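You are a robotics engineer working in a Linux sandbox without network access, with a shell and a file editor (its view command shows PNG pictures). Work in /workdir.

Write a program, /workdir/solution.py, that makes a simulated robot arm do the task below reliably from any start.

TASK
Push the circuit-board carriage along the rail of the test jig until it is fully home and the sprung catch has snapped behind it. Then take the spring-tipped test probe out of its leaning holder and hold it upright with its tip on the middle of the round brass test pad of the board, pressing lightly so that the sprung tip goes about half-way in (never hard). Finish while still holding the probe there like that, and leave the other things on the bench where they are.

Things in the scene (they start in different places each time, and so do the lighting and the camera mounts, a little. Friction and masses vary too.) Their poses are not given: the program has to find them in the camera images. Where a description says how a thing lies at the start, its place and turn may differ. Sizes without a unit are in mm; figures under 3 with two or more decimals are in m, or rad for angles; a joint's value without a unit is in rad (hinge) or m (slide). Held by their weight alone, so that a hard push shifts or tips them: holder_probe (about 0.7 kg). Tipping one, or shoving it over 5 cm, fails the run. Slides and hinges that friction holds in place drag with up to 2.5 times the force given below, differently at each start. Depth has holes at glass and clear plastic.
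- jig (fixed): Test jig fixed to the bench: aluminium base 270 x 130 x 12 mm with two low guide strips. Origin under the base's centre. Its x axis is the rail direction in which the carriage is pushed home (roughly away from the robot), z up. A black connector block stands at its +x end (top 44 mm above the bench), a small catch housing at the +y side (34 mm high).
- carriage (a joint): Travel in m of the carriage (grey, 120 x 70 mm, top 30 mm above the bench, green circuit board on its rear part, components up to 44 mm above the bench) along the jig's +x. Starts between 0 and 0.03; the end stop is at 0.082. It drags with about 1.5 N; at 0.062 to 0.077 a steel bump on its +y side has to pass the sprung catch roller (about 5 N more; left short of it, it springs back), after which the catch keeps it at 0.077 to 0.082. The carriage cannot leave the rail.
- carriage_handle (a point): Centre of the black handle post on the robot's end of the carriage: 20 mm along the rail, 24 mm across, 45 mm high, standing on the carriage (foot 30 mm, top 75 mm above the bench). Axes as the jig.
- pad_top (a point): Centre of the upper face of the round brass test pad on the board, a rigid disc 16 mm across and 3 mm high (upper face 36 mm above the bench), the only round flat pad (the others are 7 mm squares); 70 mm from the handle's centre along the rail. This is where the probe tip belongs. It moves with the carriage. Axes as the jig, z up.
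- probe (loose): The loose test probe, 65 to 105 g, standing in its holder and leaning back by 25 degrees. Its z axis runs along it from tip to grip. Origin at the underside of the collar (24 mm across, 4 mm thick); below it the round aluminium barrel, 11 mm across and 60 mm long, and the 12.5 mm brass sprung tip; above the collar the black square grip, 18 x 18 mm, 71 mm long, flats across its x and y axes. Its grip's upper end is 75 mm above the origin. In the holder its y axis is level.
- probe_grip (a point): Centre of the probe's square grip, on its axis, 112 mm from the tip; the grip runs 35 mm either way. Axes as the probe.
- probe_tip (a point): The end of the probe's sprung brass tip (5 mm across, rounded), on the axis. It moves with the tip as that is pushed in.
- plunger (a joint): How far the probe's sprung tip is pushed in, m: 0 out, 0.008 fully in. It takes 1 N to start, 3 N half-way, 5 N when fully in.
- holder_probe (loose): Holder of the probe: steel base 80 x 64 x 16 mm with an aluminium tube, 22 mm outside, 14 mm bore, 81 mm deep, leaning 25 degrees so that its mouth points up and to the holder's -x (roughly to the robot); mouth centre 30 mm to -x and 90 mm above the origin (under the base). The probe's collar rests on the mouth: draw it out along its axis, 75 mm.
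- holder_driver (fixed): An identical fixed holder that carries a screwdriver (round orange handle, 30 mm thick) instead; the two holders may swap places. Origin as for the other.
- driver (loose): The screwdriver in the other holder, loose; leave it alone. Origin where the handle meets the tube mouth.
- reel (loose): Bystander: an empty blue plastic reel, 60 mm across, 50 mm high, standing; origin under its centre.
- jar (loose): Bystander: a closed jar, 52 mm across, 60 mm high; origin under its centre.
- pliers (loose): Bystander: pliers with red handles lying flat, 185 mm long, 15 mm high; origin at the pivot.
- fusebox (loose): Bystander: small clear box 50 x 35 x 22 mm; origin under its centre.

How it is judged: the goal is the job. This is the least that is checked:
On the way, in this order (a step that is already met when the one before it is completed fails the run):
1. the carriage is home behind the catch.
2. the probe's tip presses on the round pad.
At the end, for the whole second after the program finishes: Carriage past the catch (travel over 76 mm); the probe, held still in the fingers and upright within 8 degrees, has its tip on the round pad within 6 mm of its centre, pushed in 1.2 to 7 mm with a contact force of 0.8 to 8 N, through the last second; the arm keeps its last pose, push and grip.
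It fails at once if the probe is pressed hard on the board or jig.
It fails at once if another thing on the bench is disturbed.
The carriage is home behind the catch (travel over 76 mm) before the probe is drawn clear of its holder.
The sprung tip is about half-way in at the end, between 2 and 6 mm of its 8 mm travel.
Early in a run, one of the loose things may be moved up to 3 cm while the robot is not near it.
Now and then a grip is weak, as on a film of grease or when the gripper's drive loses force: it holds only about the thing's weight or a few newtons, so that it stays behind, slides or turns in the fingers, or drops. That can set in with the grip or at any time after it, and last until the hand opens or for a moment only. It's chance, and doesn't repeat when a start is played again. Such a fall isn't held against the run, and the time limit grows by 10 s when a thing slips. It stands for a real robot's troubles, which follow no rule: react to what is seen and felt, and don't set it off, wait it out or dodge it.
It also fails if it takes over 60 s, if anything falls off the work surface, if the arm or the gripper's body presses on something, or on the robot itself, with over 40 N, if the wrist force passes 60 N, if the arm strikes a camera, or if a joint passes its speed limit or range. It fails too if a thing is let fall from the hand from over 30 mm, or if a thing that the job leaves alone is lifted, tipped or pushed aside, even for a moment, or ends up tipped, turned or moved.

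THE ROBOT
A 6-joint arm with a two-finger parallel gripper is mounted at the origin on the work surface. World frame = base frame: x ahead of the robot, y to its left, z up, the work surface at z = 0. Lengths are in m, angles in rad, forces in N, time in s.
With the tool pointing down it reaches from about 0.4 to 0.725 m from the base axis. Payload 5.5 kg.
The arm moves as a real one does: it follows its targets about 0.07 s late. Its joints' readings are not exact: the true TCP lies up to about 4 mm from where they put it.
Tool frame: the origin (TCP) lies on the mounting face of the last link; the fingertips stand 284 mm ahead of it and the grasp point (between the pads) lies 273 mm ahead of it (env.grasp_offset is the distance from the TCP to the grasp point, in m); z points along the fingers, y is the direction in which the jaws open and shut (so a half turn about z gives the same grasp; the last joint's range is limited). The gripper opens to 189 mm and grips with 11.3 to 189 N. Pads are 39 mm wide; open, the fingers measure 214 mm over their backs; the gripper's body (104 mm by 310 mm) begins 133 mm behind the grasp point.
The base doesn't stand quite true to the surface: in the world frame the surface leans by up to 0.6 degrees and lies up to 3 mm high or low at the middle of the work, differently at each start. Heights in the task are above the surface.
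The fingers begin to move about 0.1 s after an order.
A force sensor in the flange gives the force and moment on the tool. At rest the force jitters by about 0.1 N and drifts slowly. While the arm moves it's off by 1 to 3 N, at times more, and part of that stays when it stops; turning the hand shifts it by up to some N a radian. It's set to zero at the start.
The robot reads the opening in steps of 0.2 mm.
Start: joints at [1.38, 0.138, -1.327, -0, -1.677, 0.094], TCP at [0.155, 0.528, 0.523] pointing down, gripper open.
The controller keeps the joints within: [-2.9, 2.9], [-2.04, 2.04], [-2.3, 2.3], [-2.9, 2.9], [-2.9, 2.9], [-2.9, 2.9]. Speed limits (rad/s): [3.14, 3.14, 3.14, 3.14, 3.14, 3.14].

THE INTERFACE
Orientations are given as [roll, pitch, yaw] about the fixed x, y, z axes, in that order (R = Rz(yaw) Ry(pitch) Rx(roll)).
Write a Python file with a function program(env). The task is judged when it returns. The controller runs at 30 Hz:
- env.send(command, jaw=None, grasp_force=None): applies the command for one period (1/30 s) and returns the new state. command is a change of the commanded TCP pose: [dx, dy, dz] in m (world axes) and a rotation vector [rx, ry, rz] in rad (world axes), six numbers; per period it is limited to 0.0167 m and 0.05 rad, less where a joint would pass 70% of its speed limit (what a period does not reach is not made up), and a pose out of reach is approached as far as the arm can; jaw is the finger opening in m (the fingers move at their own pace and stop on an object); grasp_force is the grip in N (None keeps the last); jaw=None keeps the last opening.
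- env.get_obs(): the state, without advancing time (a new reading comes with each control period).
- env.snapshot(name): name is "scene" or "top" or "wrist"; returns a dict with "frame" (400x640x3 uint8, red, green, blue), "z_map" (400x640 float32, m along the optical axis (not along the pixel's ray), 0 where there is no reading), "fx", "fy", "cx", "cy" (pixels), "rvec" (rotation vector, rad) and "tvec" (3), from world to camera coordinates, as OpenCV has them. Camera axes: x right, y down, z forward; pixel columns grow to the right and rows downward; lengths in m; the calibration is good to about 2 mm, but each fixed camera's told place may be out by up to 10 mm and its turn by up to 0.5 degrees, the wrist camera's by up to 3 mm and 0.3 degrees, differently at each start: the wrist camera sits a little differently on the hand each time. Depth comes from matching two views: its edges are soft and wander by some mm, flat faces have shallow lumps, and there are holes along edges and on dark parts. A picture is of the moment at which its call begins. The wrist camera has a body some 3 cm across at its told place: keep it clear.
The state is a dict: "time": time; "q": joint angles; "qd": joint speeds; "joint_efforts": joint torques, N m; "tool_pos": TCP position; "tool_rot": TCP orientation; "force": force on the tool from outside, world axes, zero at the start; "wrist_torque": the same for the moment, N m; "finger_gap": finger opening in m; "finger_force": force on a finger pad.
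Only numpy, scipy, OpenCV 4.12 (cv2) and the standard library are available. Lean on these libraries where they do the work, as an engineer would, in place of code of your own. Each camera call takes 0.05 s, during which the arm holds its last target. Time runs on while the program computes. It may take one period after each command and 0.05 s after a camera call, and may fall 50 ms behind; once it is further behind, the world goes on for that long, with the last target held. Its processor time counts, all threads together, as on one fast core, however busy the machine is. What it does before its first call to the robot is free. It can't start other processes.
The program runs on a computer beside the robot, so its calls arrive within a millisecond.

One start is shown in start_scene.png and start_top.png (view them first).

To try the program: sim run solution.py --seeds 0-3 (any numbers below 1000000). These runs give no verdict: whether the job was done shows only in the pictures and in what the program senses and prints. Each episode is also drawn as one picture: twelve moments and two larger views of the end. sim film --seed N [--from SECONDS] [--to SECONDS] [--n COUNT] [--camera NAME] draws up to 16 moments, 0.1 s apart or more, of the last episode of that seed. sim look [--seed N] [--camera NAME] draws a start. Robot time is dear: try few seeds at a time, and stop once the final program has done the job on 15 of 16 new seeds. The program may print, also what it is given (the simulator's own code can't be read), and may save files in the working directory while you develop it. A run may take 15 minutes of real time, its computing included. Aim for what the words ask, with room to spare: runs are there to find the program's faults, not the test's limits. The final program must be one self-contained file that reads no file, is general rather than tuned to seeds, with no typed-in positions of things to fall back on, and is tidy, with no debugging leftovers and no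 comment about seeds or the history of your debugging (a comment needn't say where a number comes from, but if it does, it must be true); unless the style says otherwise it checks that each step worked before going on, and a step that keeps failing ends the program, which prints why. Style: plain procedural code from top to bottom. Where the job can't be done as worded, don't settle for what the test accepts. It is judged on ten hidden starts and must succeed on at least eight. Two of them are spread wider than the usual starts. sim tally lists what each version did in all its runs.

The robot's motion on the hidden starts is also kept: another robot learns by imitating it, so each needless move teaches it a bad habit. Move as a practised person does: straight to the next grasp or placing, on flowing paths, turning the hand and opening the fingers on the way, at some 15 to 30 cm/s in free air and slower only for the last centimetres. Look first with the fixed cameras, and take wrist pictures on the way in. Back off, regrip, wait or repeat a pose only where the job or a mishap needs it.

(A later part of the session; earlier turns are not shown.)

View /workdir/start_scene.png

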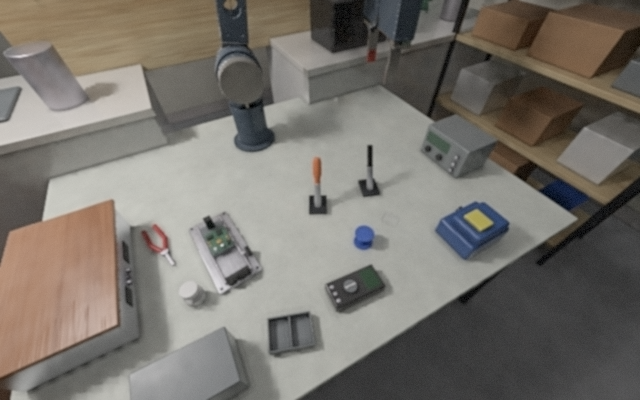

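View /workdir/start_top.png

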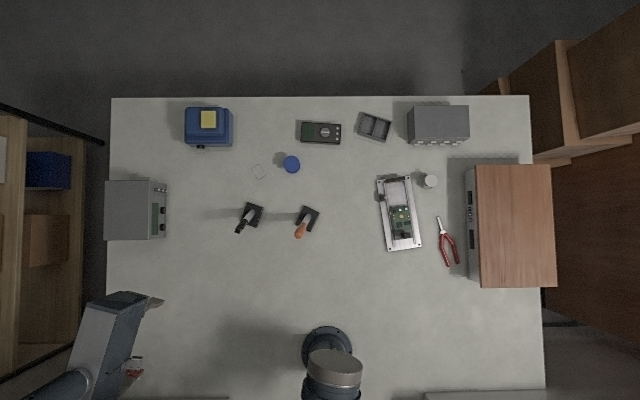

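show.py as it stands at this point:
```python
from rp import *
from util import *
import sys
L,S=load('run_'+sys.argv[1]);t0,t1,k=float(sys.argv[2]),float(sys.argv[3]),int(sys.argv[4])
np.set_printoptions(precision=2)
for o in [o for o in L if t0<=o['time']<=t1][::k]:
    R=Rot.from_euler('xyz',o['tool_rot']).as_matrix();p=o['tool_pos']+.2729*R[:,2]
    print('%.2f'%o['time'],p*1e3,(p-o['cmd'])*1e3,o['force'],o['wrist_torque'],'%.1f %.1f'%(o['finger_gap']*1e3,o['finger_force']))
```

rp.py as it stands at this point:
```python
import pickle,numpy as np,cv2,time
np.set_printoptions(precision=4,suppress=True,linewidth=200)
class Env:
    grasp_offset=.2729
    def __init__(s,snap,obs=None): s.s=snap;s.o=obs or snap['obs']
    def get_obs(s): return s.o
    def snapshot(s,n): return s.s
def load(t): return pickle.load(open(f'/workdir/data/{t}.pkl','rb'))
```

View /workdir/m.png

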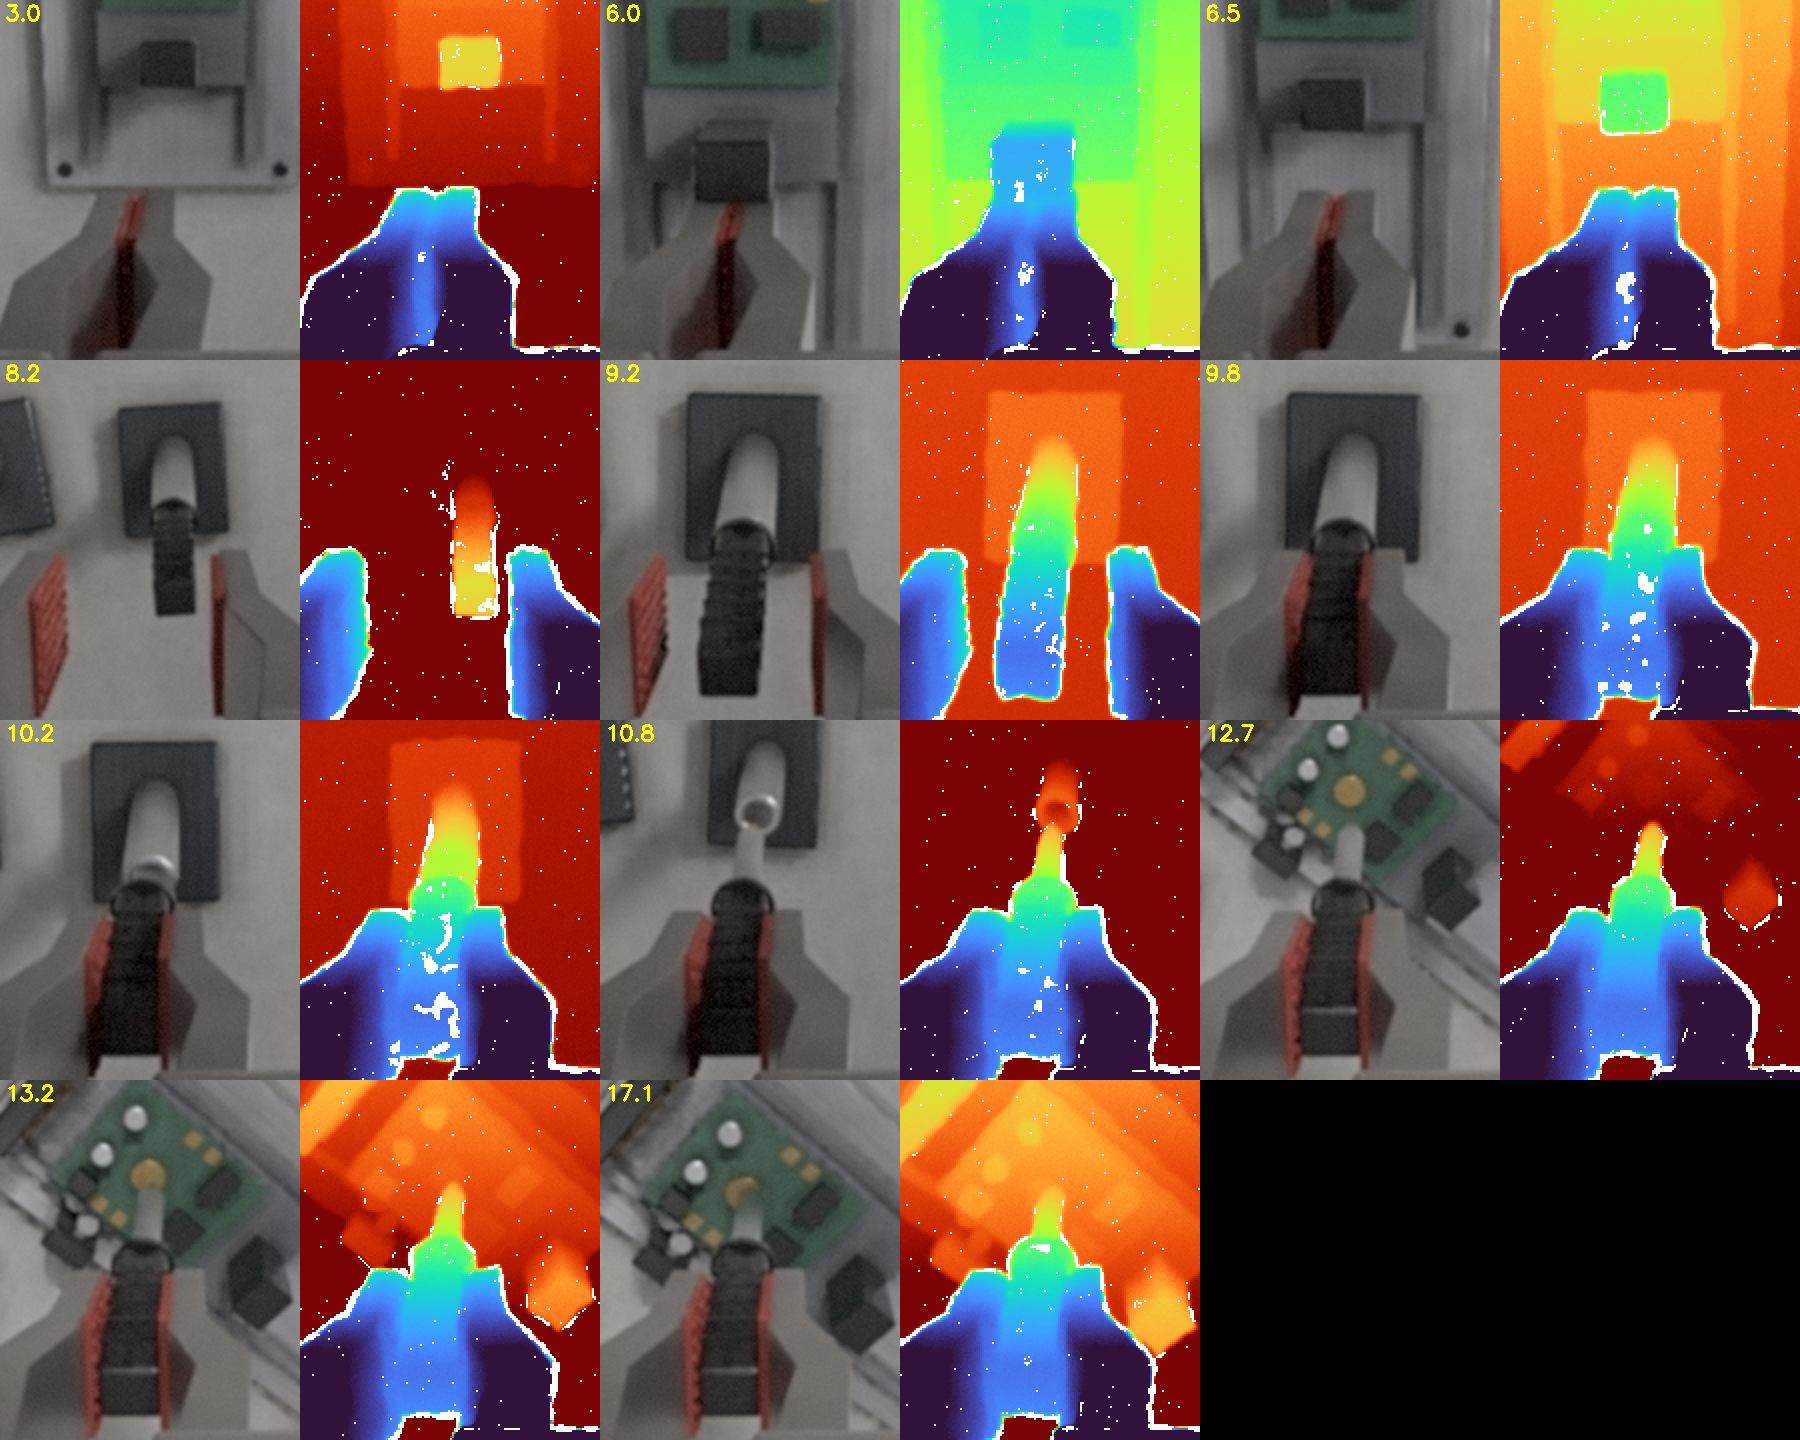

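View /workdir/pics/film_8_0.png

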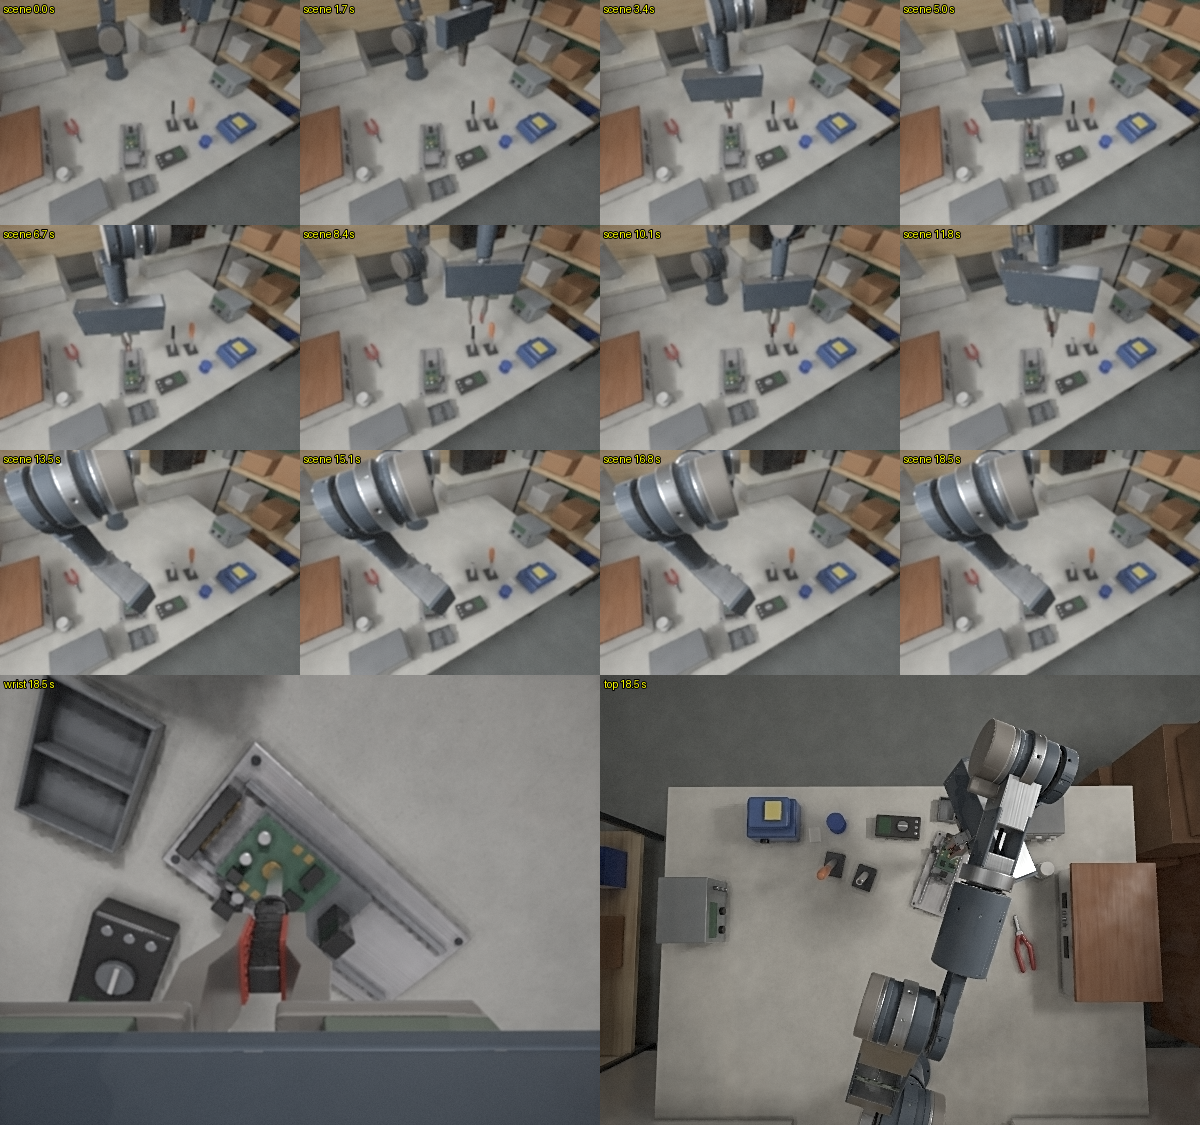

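```bash
cd /workdir; python3 show.py 95829 3.7 5 2; python3 show.py 95829 9.1 10.6 1
cat > t4.py <<'E'
from rp import *
from base import *
hand['camera_shift']=np.zeros(3)
L,S=load('run_95829')
FL=np.diag([1.,-1,-1])
for s in S:
    if s['name']!='wrist':continue
    v=look(Env(s),'wrist');p,R=v['hand'];P=(v['points']-p)@R;f=s['frame'].astype(float);gap=s['obs']['finger_gap']
    # fingers: front faces
    m=v['smooth']&(P[...,2]>-.085)&(P[...,2]<-.03)&(P[...,0]>.011)&(P[...,0]<.026)&(abs(P[...,1])<.07)&(abs(P[...,1])>gap/2+.003)
    Q=P[m];print('%.1f'%s['obs']['time'],'fing',np.median(Q[:,0]).round(4),((np.median(Q[Q[:,1]>0,1])+np.median(Q[Q[:,1]<0,1]))/2).round(4),end=' ')
    if s['obs']['time']>10.5:
        m=v['smooth']&(abs(P[...,1])<.012)&(P[...,2]>-.06)&(P[...,2]<.12)&(abs(P[...,0])<.1)&(v['height']>.05)&((abs(P[...,1])<.005)|(P[...,2]>.016))
        Q=thin(P[m],500)
        fn=lambda g:probe_distance((Q-g[:3])@(rot_y(g[3])@FL))
        r=least_squares(fn,[0,0,0,.26],loss='cauchy',f_scale=.001,x_scale=[1,1,1,20]);A=rot_y(r.x[3])@FL
        print(m.sum(),r.x,np.median(abs(r.fun)).round(4),'tip',r.x[:3]-.112*A[:,2],p+R@(r.x[:3]-.112*A[:,2]),find_pad(v,np.array([.694,-.163]),.02),end='')
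    print()
for i in range(6):
    d=load(f'start_{i}');v=look(Env(d['wrist'],d['obs']),'wrist');p,R=v['hand'];P=(v['points']-p)@R;f=d['wrist']['frame'].astype(float)
    m=v['smooth']&(f[...,0]>1.6*f[...,1])&(abs(P[...,2])<.04);Q=P[m]
    red=(f[...,0]>1.5*f[...,1]+5)
    print(i,np.median(Q[Q[:,1]>0],0),np.median(Q[Q[:,1]<0],0),[(len(b[0]),b[0].mean().round(2),b[1].mean().round(2)) for b in blobs(red,200)])
E
python3 t4.py
```

```text
3.70 [ 534.67 -100.28   71.92] [-3.59  1.74  3.32] [  9.95 -14.22   0.18] [-0.5  -0.48 -0.14] 0.5 0.0
3.77 [ 534.9  -101.94   65.01] [-7.52  1.79 -2.47] [  6.68 -14.4   -4.24] [-0.5  -0.07 -0.15] 0.5 0.0
3.83 [ 537.74 -103.46   63.19] [-7.8   1.46 -4.29] [  7.72 -14.06  -1.57] [-0.48 -0.19 -0.14] 0.5 0.0
3.90 [ 542.77 -104.87   64.26] [-5.88  1.24 -3.22] [  8.42 -14.04  -1.17] [-0.47 -0.3  -0.14] 0.5 0.0
3.97 [ 547.83 -106.23   65.48] [-3.93  1.08 -2.  ] [  8.08 -13.59  -0.56] [-0.48 -0.3  -0.14] 0.5 0.0
4.03 [ 552.37 -107.51   66.31] [-2.5   0.99 -1.17] [  5.55 -12.76  -1.5 ] [-0.35  0.47 -0.17] 0.5 1.1
4.10 [ 555.23 -108.66   66.54] [-2.76  1.04 -0.94] [  5.47 -12.54  -3.2 ] [-0.01  0.57 -0.16] 0.5 1.5
4.17 [ 558.3  -109.82   66.79] [-2.8   1.07 -0.69] [  5.03 -13.04  -3.25] [-0.13  0.62 -0.17] 0.5 1.5
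4.23 [ 561.58 -111.03   67.09] [-2.63  1.05 -0.39] [  5.66 -13.66  -2.61] [-0.21  0.58 -0.18] 0.5 1.5
4.30 [ 564.8  -112.24   67.31] [-2.52  1.03 -0.16] [  5.78 -12.94  -3.27] [-0.2   0.6  -0.17] 0.5 1.5
4.37 [ 568.   -113.47   67.47] [-2.43  0.99 -0.  ] [  4.59 -12.77  -3.65] [-0.2   0.62 -0.17] 0.5 1.5
4.43 [ 571.16 -114.68   67.6 ] [-2.39  0.98  0.13] [  5.17 -12.28  -2.91] [-0.18  0.6  -0.17] 0.5 1.5
4.50 [ 574.35 -115.89   67.71] [-2.31  0.96  0.23] [  5.52 -12.98  -2.99] [-0.2   0.61 -0.18] 0.5 1.5
4.57 [ 577.45 -117.09   67.75] [-2.33  0.96  0.27] [  5.81 -12.67  -3.43] [-0.21  0.61 -0.18] 0.5 1.5
4.63 [ 580.58 -118.28   67.79] [-2.31  0.96  0.31] [  5.42 -12.54  -3.24] [-0.21  0.64 -0.18] 0.5 1.5
4.70 [ 583.67 -119.46   67.8 ] [-2.33  0.97  0.32] [  5.11 -13.15  -2.54] [-0.22  0.62 -0.17] 0.5 1.5
4.77 [ 586.79 -120.66   67.82] [-1.39  0.61  0.34] [  6.13 -14.13  -3.08] [-0.29  0.42 -0.17] 0.5 1.4
4.83 [ 588.18 -121.3    67.77] [-1.25  0.45  0.29] [ 1.11 -9.39  1.1 ] [ 0.79  1.79 -0.17] 0.5 4.1
4.90 [ 589.12 -121.63   67.78] [-1.55  0.59  0.3 ] [ 0.19 -9.59  0.93] [ 0.69  2.08 -0.2 ] 0.5 4.4
4.97 [ 590.29 -122.08   67.8 ] [-1.62  0.62  0.32] [ -0.03 -10.05   0.74] [ 0.54  2.09 -0.21] 0.5 4.4
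9.12 [592.43 134.35 129.93] [ 0.07 -0.27  2.15] [  8.51 -13.68   0.06] [-0.24  0.31 -0.19] 48.0 0.0
9.15 [592.48 134.26 128.86] [ 0.12 -0.36  1.08] [  9.16 -12.92   0.28] [-0.22  0.31 -0.2 ] 48.0 0.0
9.18 [592.54 134.26 128.47] [ 0.18 -0.35  0.7 ] [  8.68 -13.08   1.28] [-0.24  0.31 -0.2 ] 48.0 0.0
9.22 [592.54 134.24 128.39] [ 0.18 -0.37  0.61] [  8.65 -13.18   2.25] [-0.21  0.29 -0.18] 48.0 0.0
9.30 [592.52 134.25 128.31] [ 0.16 -0.36  0.53] [  8.68 -13.08   2.43] [-0.23  0.28 -0.18] 48.0 0.0
9.33 [592.53 134.25 128.27] [ 0.17 -0.37  0.5 ] [  8.76 -12.88   2.42] [-0.22  0.29 -0.2 ] 48.0 0.0
9.37 [592.51 134.24 128.23] [ 0.15 -0.38  0.45] [  9.03 -12.99   2.23] [-0.23  0.29 -0.18] 48.0 0.0
9.40 [592.5  134.24 128.2 ] [ 0.14 -0.38  0.43] [  8.92 -12.92   2.22] [-0.23  0.3  -0.21] 44.5 0.0
9.43 [592.49 134.22 128.18] [ 0.13 -0.4   0.4 ] [  8.78 -12.97   2.29] [-0.25  0.3  -0.21] 37.8 0.0
9.47 [592.48 134.23 128.13] [ 0.12 -0.38  0.36] [  8.81 -13.07   2.22] [-0.26  0.29 -0.21] 29.4 0.0
9.50 [592.49 134.23 128.13] [ 0.12 -0.38  0.35] [  8.67 -12.92   2.01] [-0.24  0.29 -0.2 ] 20.2 0.0
9.53 [592.46 134.22 128.07] [ 0.1  -0.39  0.29] [  8.32 -13.02   2.92] [-0.22  0.45 -0.21] 17.8 59.9
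9.57 [592.47 134.22 128.08] [ 0.11 -0.4   0.3 ] [  7.91 -12.86   3.86] [-0.2   0.46 -0.2 ] 17.8 60.0
9.60 [592.47 134.24 128.07] [ 0.11 -0.38  0.3 ] [  7.83 -12.85   4.16] [-0.19  0.49 -0.2 ] 17.8 60.0
9.63 [592.45 134.21 128.07] [ 0.09 -0.4   0.29] [  7.79 -12.69   4.23] [-0.18  0.5  -0.19] 17.8 60.0
9.67 [592.48 134.21 128.07] [ 0.12 -0.4   0.3 ] [  7.36 -12.92   4.6 ] [-0.18  0.5  -0.2 ] 17.8 60.0
9.70 [592.46 134.23 128.06] [ 0.1  -0.38  0.29] [  7.53 -12.84   4.99] [-0.18  0.49 -0.19] 17.8 60.0
9.73 [592.46 134.25 128.04] [ 0.1  -0.37  0.27] [  7.44 -12.63   5.1 ] [-0.17  0.49 -0.21] 17.8 60.0
9.77 [592.47 134.24 128.07] [ 0.11 -0.38  0.29] [  7.18 -12.64   5.62] [-0.15  0.51 -0.19] 17.8 60.0
9.85 [592.46 134.26 128.05] [ 0.24 -0.4  -0.03] [  7.47 -12.58   6.14] [-0.14  0.5  -0.21] 17.8 60.0
9.88 [592.47 134.22 128.05] [ 0.65 -0.57 -0.94] [  7.37 -12.77   5.84] [-0.14  0.5  -0.2 ] 17.8 60.0
9.92 [592.46 134.24 128.05] [ 1.31 -0.77 -2.46] [  7.29 -12.6    6.04] [-0.14  0.51 -0.2 ] 17.8 60.0
9.95 [592.38 134.19 128.06] [ 2.18 -1.13 -4.58] [ 11.59 -11.47   1.49] [ 0.   -0.24 -0.13] 17.8 60.0
9.98 [591.62 133.84 128.57] [ 2.61 -1.86 -6.76] [ 12.29 -12.44  -1.  ] [-0.02 -0.53 -0.1 ] 17.8 60.0
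10.02 [589.98 133.52 129.83] [ 2.22 -2.57 -8.3 ] [ 10.77 -11.89  -1.32] [ 0.04 -0.38 -0.08] 17.8 60.0
10.05 [587.89 133.29 131.64] [ 1.37 -3.21 -9.29] [ 10.27 -11.65  -0.1 ] [-0.09 -0.16 -0.12] 17.8 60.0
10.08 [585.67 133.24 133.79] [ 0.4  -3.66 -9.95] [  8.86 -13.24  -0.99] [-0.31  0.17 -0.19] 17.8 60.0
10.12 [583.81 133.62 136.49] [ -0.22  -3.69 -10.06] [  9.66 -13.68  -1.9 ] [-0.31  0.24 -0.21] 17.8 60.0
10.15 [582.47 134.25 139.67] [-0.32 -3.45 -9.68] [  8.74 -12.42  -0.53] [-0.27  0.3  -0.2 ] 17.8 60.0
10.18 [581.43 134.93 143.13] [-0.11 -3.17 -9.03] [  8.21 -12.5    0.27] [-0.23  0.35 -0.21] 17.8 60.0
10.22 [580.47 135.65 146.61] [ 0.18 -2.86 -8.35] [  7.6  -14.54   0.43] [-0.71  0.44 -0.32] 17.8 60.0
10.30 [579.13 137.2  153.2 ] [ 0.19 -1.75 -4.81] [  9.55 -14.08   0.73] [-0.38  0.41 -0.23] 17.8 60.0
10.33 [578.61 137.72 154.93] [ 1.22 -1.73 -6.58] [ 10.35 -13.82  -3.24] [-0.35  0.44 -0.23] 17.8 60.0
10.37 [577.36 138.22 157.61] [ 1.53 -1.72 -7.4 ] [  8.75 -14.41  -2.7 ] [-0.36  0.57 -0.24] 17.8 60.0
10.40 [575.88 138.83 161.09] [ 1.6  -1.62 -7.43] [  7.7  -13.13  -0.44] [-0.42  0.73 -0.27] 17.8 60.0
10.43 [574.39 139.52 164.9 ] [ 1.67 -1.43 -7.13] [  8.13 -13.61  -0.36] [-0.43  0.75 -0.27] 17.8 60.0
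10.47 [572.96 140.21 168.79] [ 1.8  -1.24 -6.75] [  8.74 -12.92   0.06] [-0.4   0.7  -0.26] 17.8 60.0
10.50 [571.58 140.93 172.66] [ 1.97 -1.02 -6.39] [  8.02 -14.05   1.26] [-0.4   0.69 -0.25] 17.8 60.0
10.53 [570.15 141.65 176.45] [ 2.1  -0.8  -6.11] [  8.44 -14.02   0.83] [-0.39  0.67 -0.26] 17.8 60.0
10.57 [568.68 142.33 180.17] [ 2.19 -0.63 -5.9 ] [  8.24 -14.28   0.57] [-0.38  0.64 -0.25] 17.8 60.0
10.60 [567.18 142.95 183.82] [ 2.25 -0.51 -5.75] [  8.66 -14.12   0.67] [-0.29  0.44 -0.21] 17.8 60.0
3.0 fing 0.0155 0.0021 
6.0 fing 0.0155 0.0021 
6.5 fing 0.0155 0.0019 
8.2 fing 0.0154 0.0016 
9.2 fing 0.0154 0.0016 
9.8 fing 0.0154 0.0017 
10.2 fing 0.0154 0.0018 
10.8 fing 0.0154 0.0017 1496 [-0.0006  0.0012 -0.0002  0.2567] 0.0003 tip [0.0279 0.0012 0.1082] [0.6   0.132 0.107] None
12.7 fing 0.0154 0.0018 1592 [-0.0004  0.0005 -0.0002  0.2608] 0.0003 tip [0.0284 0.0005 0.108 ] [ 0.6937 -0.163   0.0882] [ 0.6965 -0.16    0.0375]
13.2 fing 0.0155 0.0018 1544 [-0.0006  0.0007 -0.0001  0.2599] 0.0003 tip [0.0282 0.0007 0.1082] [ 0.6942 -0.1614  0.0506] [ 0.6966 -0.1607  0.0376]
17.1 fing 0.0154 0.0018 1538 [-0.0004  0.0011 -0.0001  0.2549] 0.0003 tip [0.0278 0.0011 0.1083] [ 0.6928 -0.1626  0.0329] None
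0 [-0.0007  0.0959 -0.0226] [-0.0025 -0.0936 -0.0215] [(1675, np.float64(255.05), np.float64(444.9)), (2276, np.float64(256.46), np.float64(126.26))]
1 [-0.0051  0.0935 -0.0342] [-0.0023 -0.0965 -0.0206] [(1895, np.float64(255.08), np.float64(121.29)), (792, np.float64(263.39), np.float64(445.13))]
2 [ 0.0039  0.0965 -0.0361] [-0.0008 -0.0929 -0.0209] [(2252, np.float64(254.66), np.float64(127.73)), (287, np.float64(266.73), np.float64(454.85))]
3 [ 0.0019  0.0944 -0.0242] [ 0.0003 -0.0938 -0.0233] [(2332, np.float64(253.37), np.float64(124.46)), (1682, np.float64(252.88), np.float64(444.22)), (274, np.float64(269.18), np.float64(627.23))]
4 [ 0.0015  0.0951 -0.0205] [-0.0004 -0.0944 -0.0186] [(1319, np.float64(250.2), np.float64(442.69)), (2193, np.float64(251.52), np.float64(127.48))]
5 [ 0.0041  0.0952 -0.0241] [ 0.0019 -0.0925 -0.022 ] [(1848, np.float64(248.86), np.float64(126.87)), (1692, np.float64(248.81), np.float64(445.13))]
```

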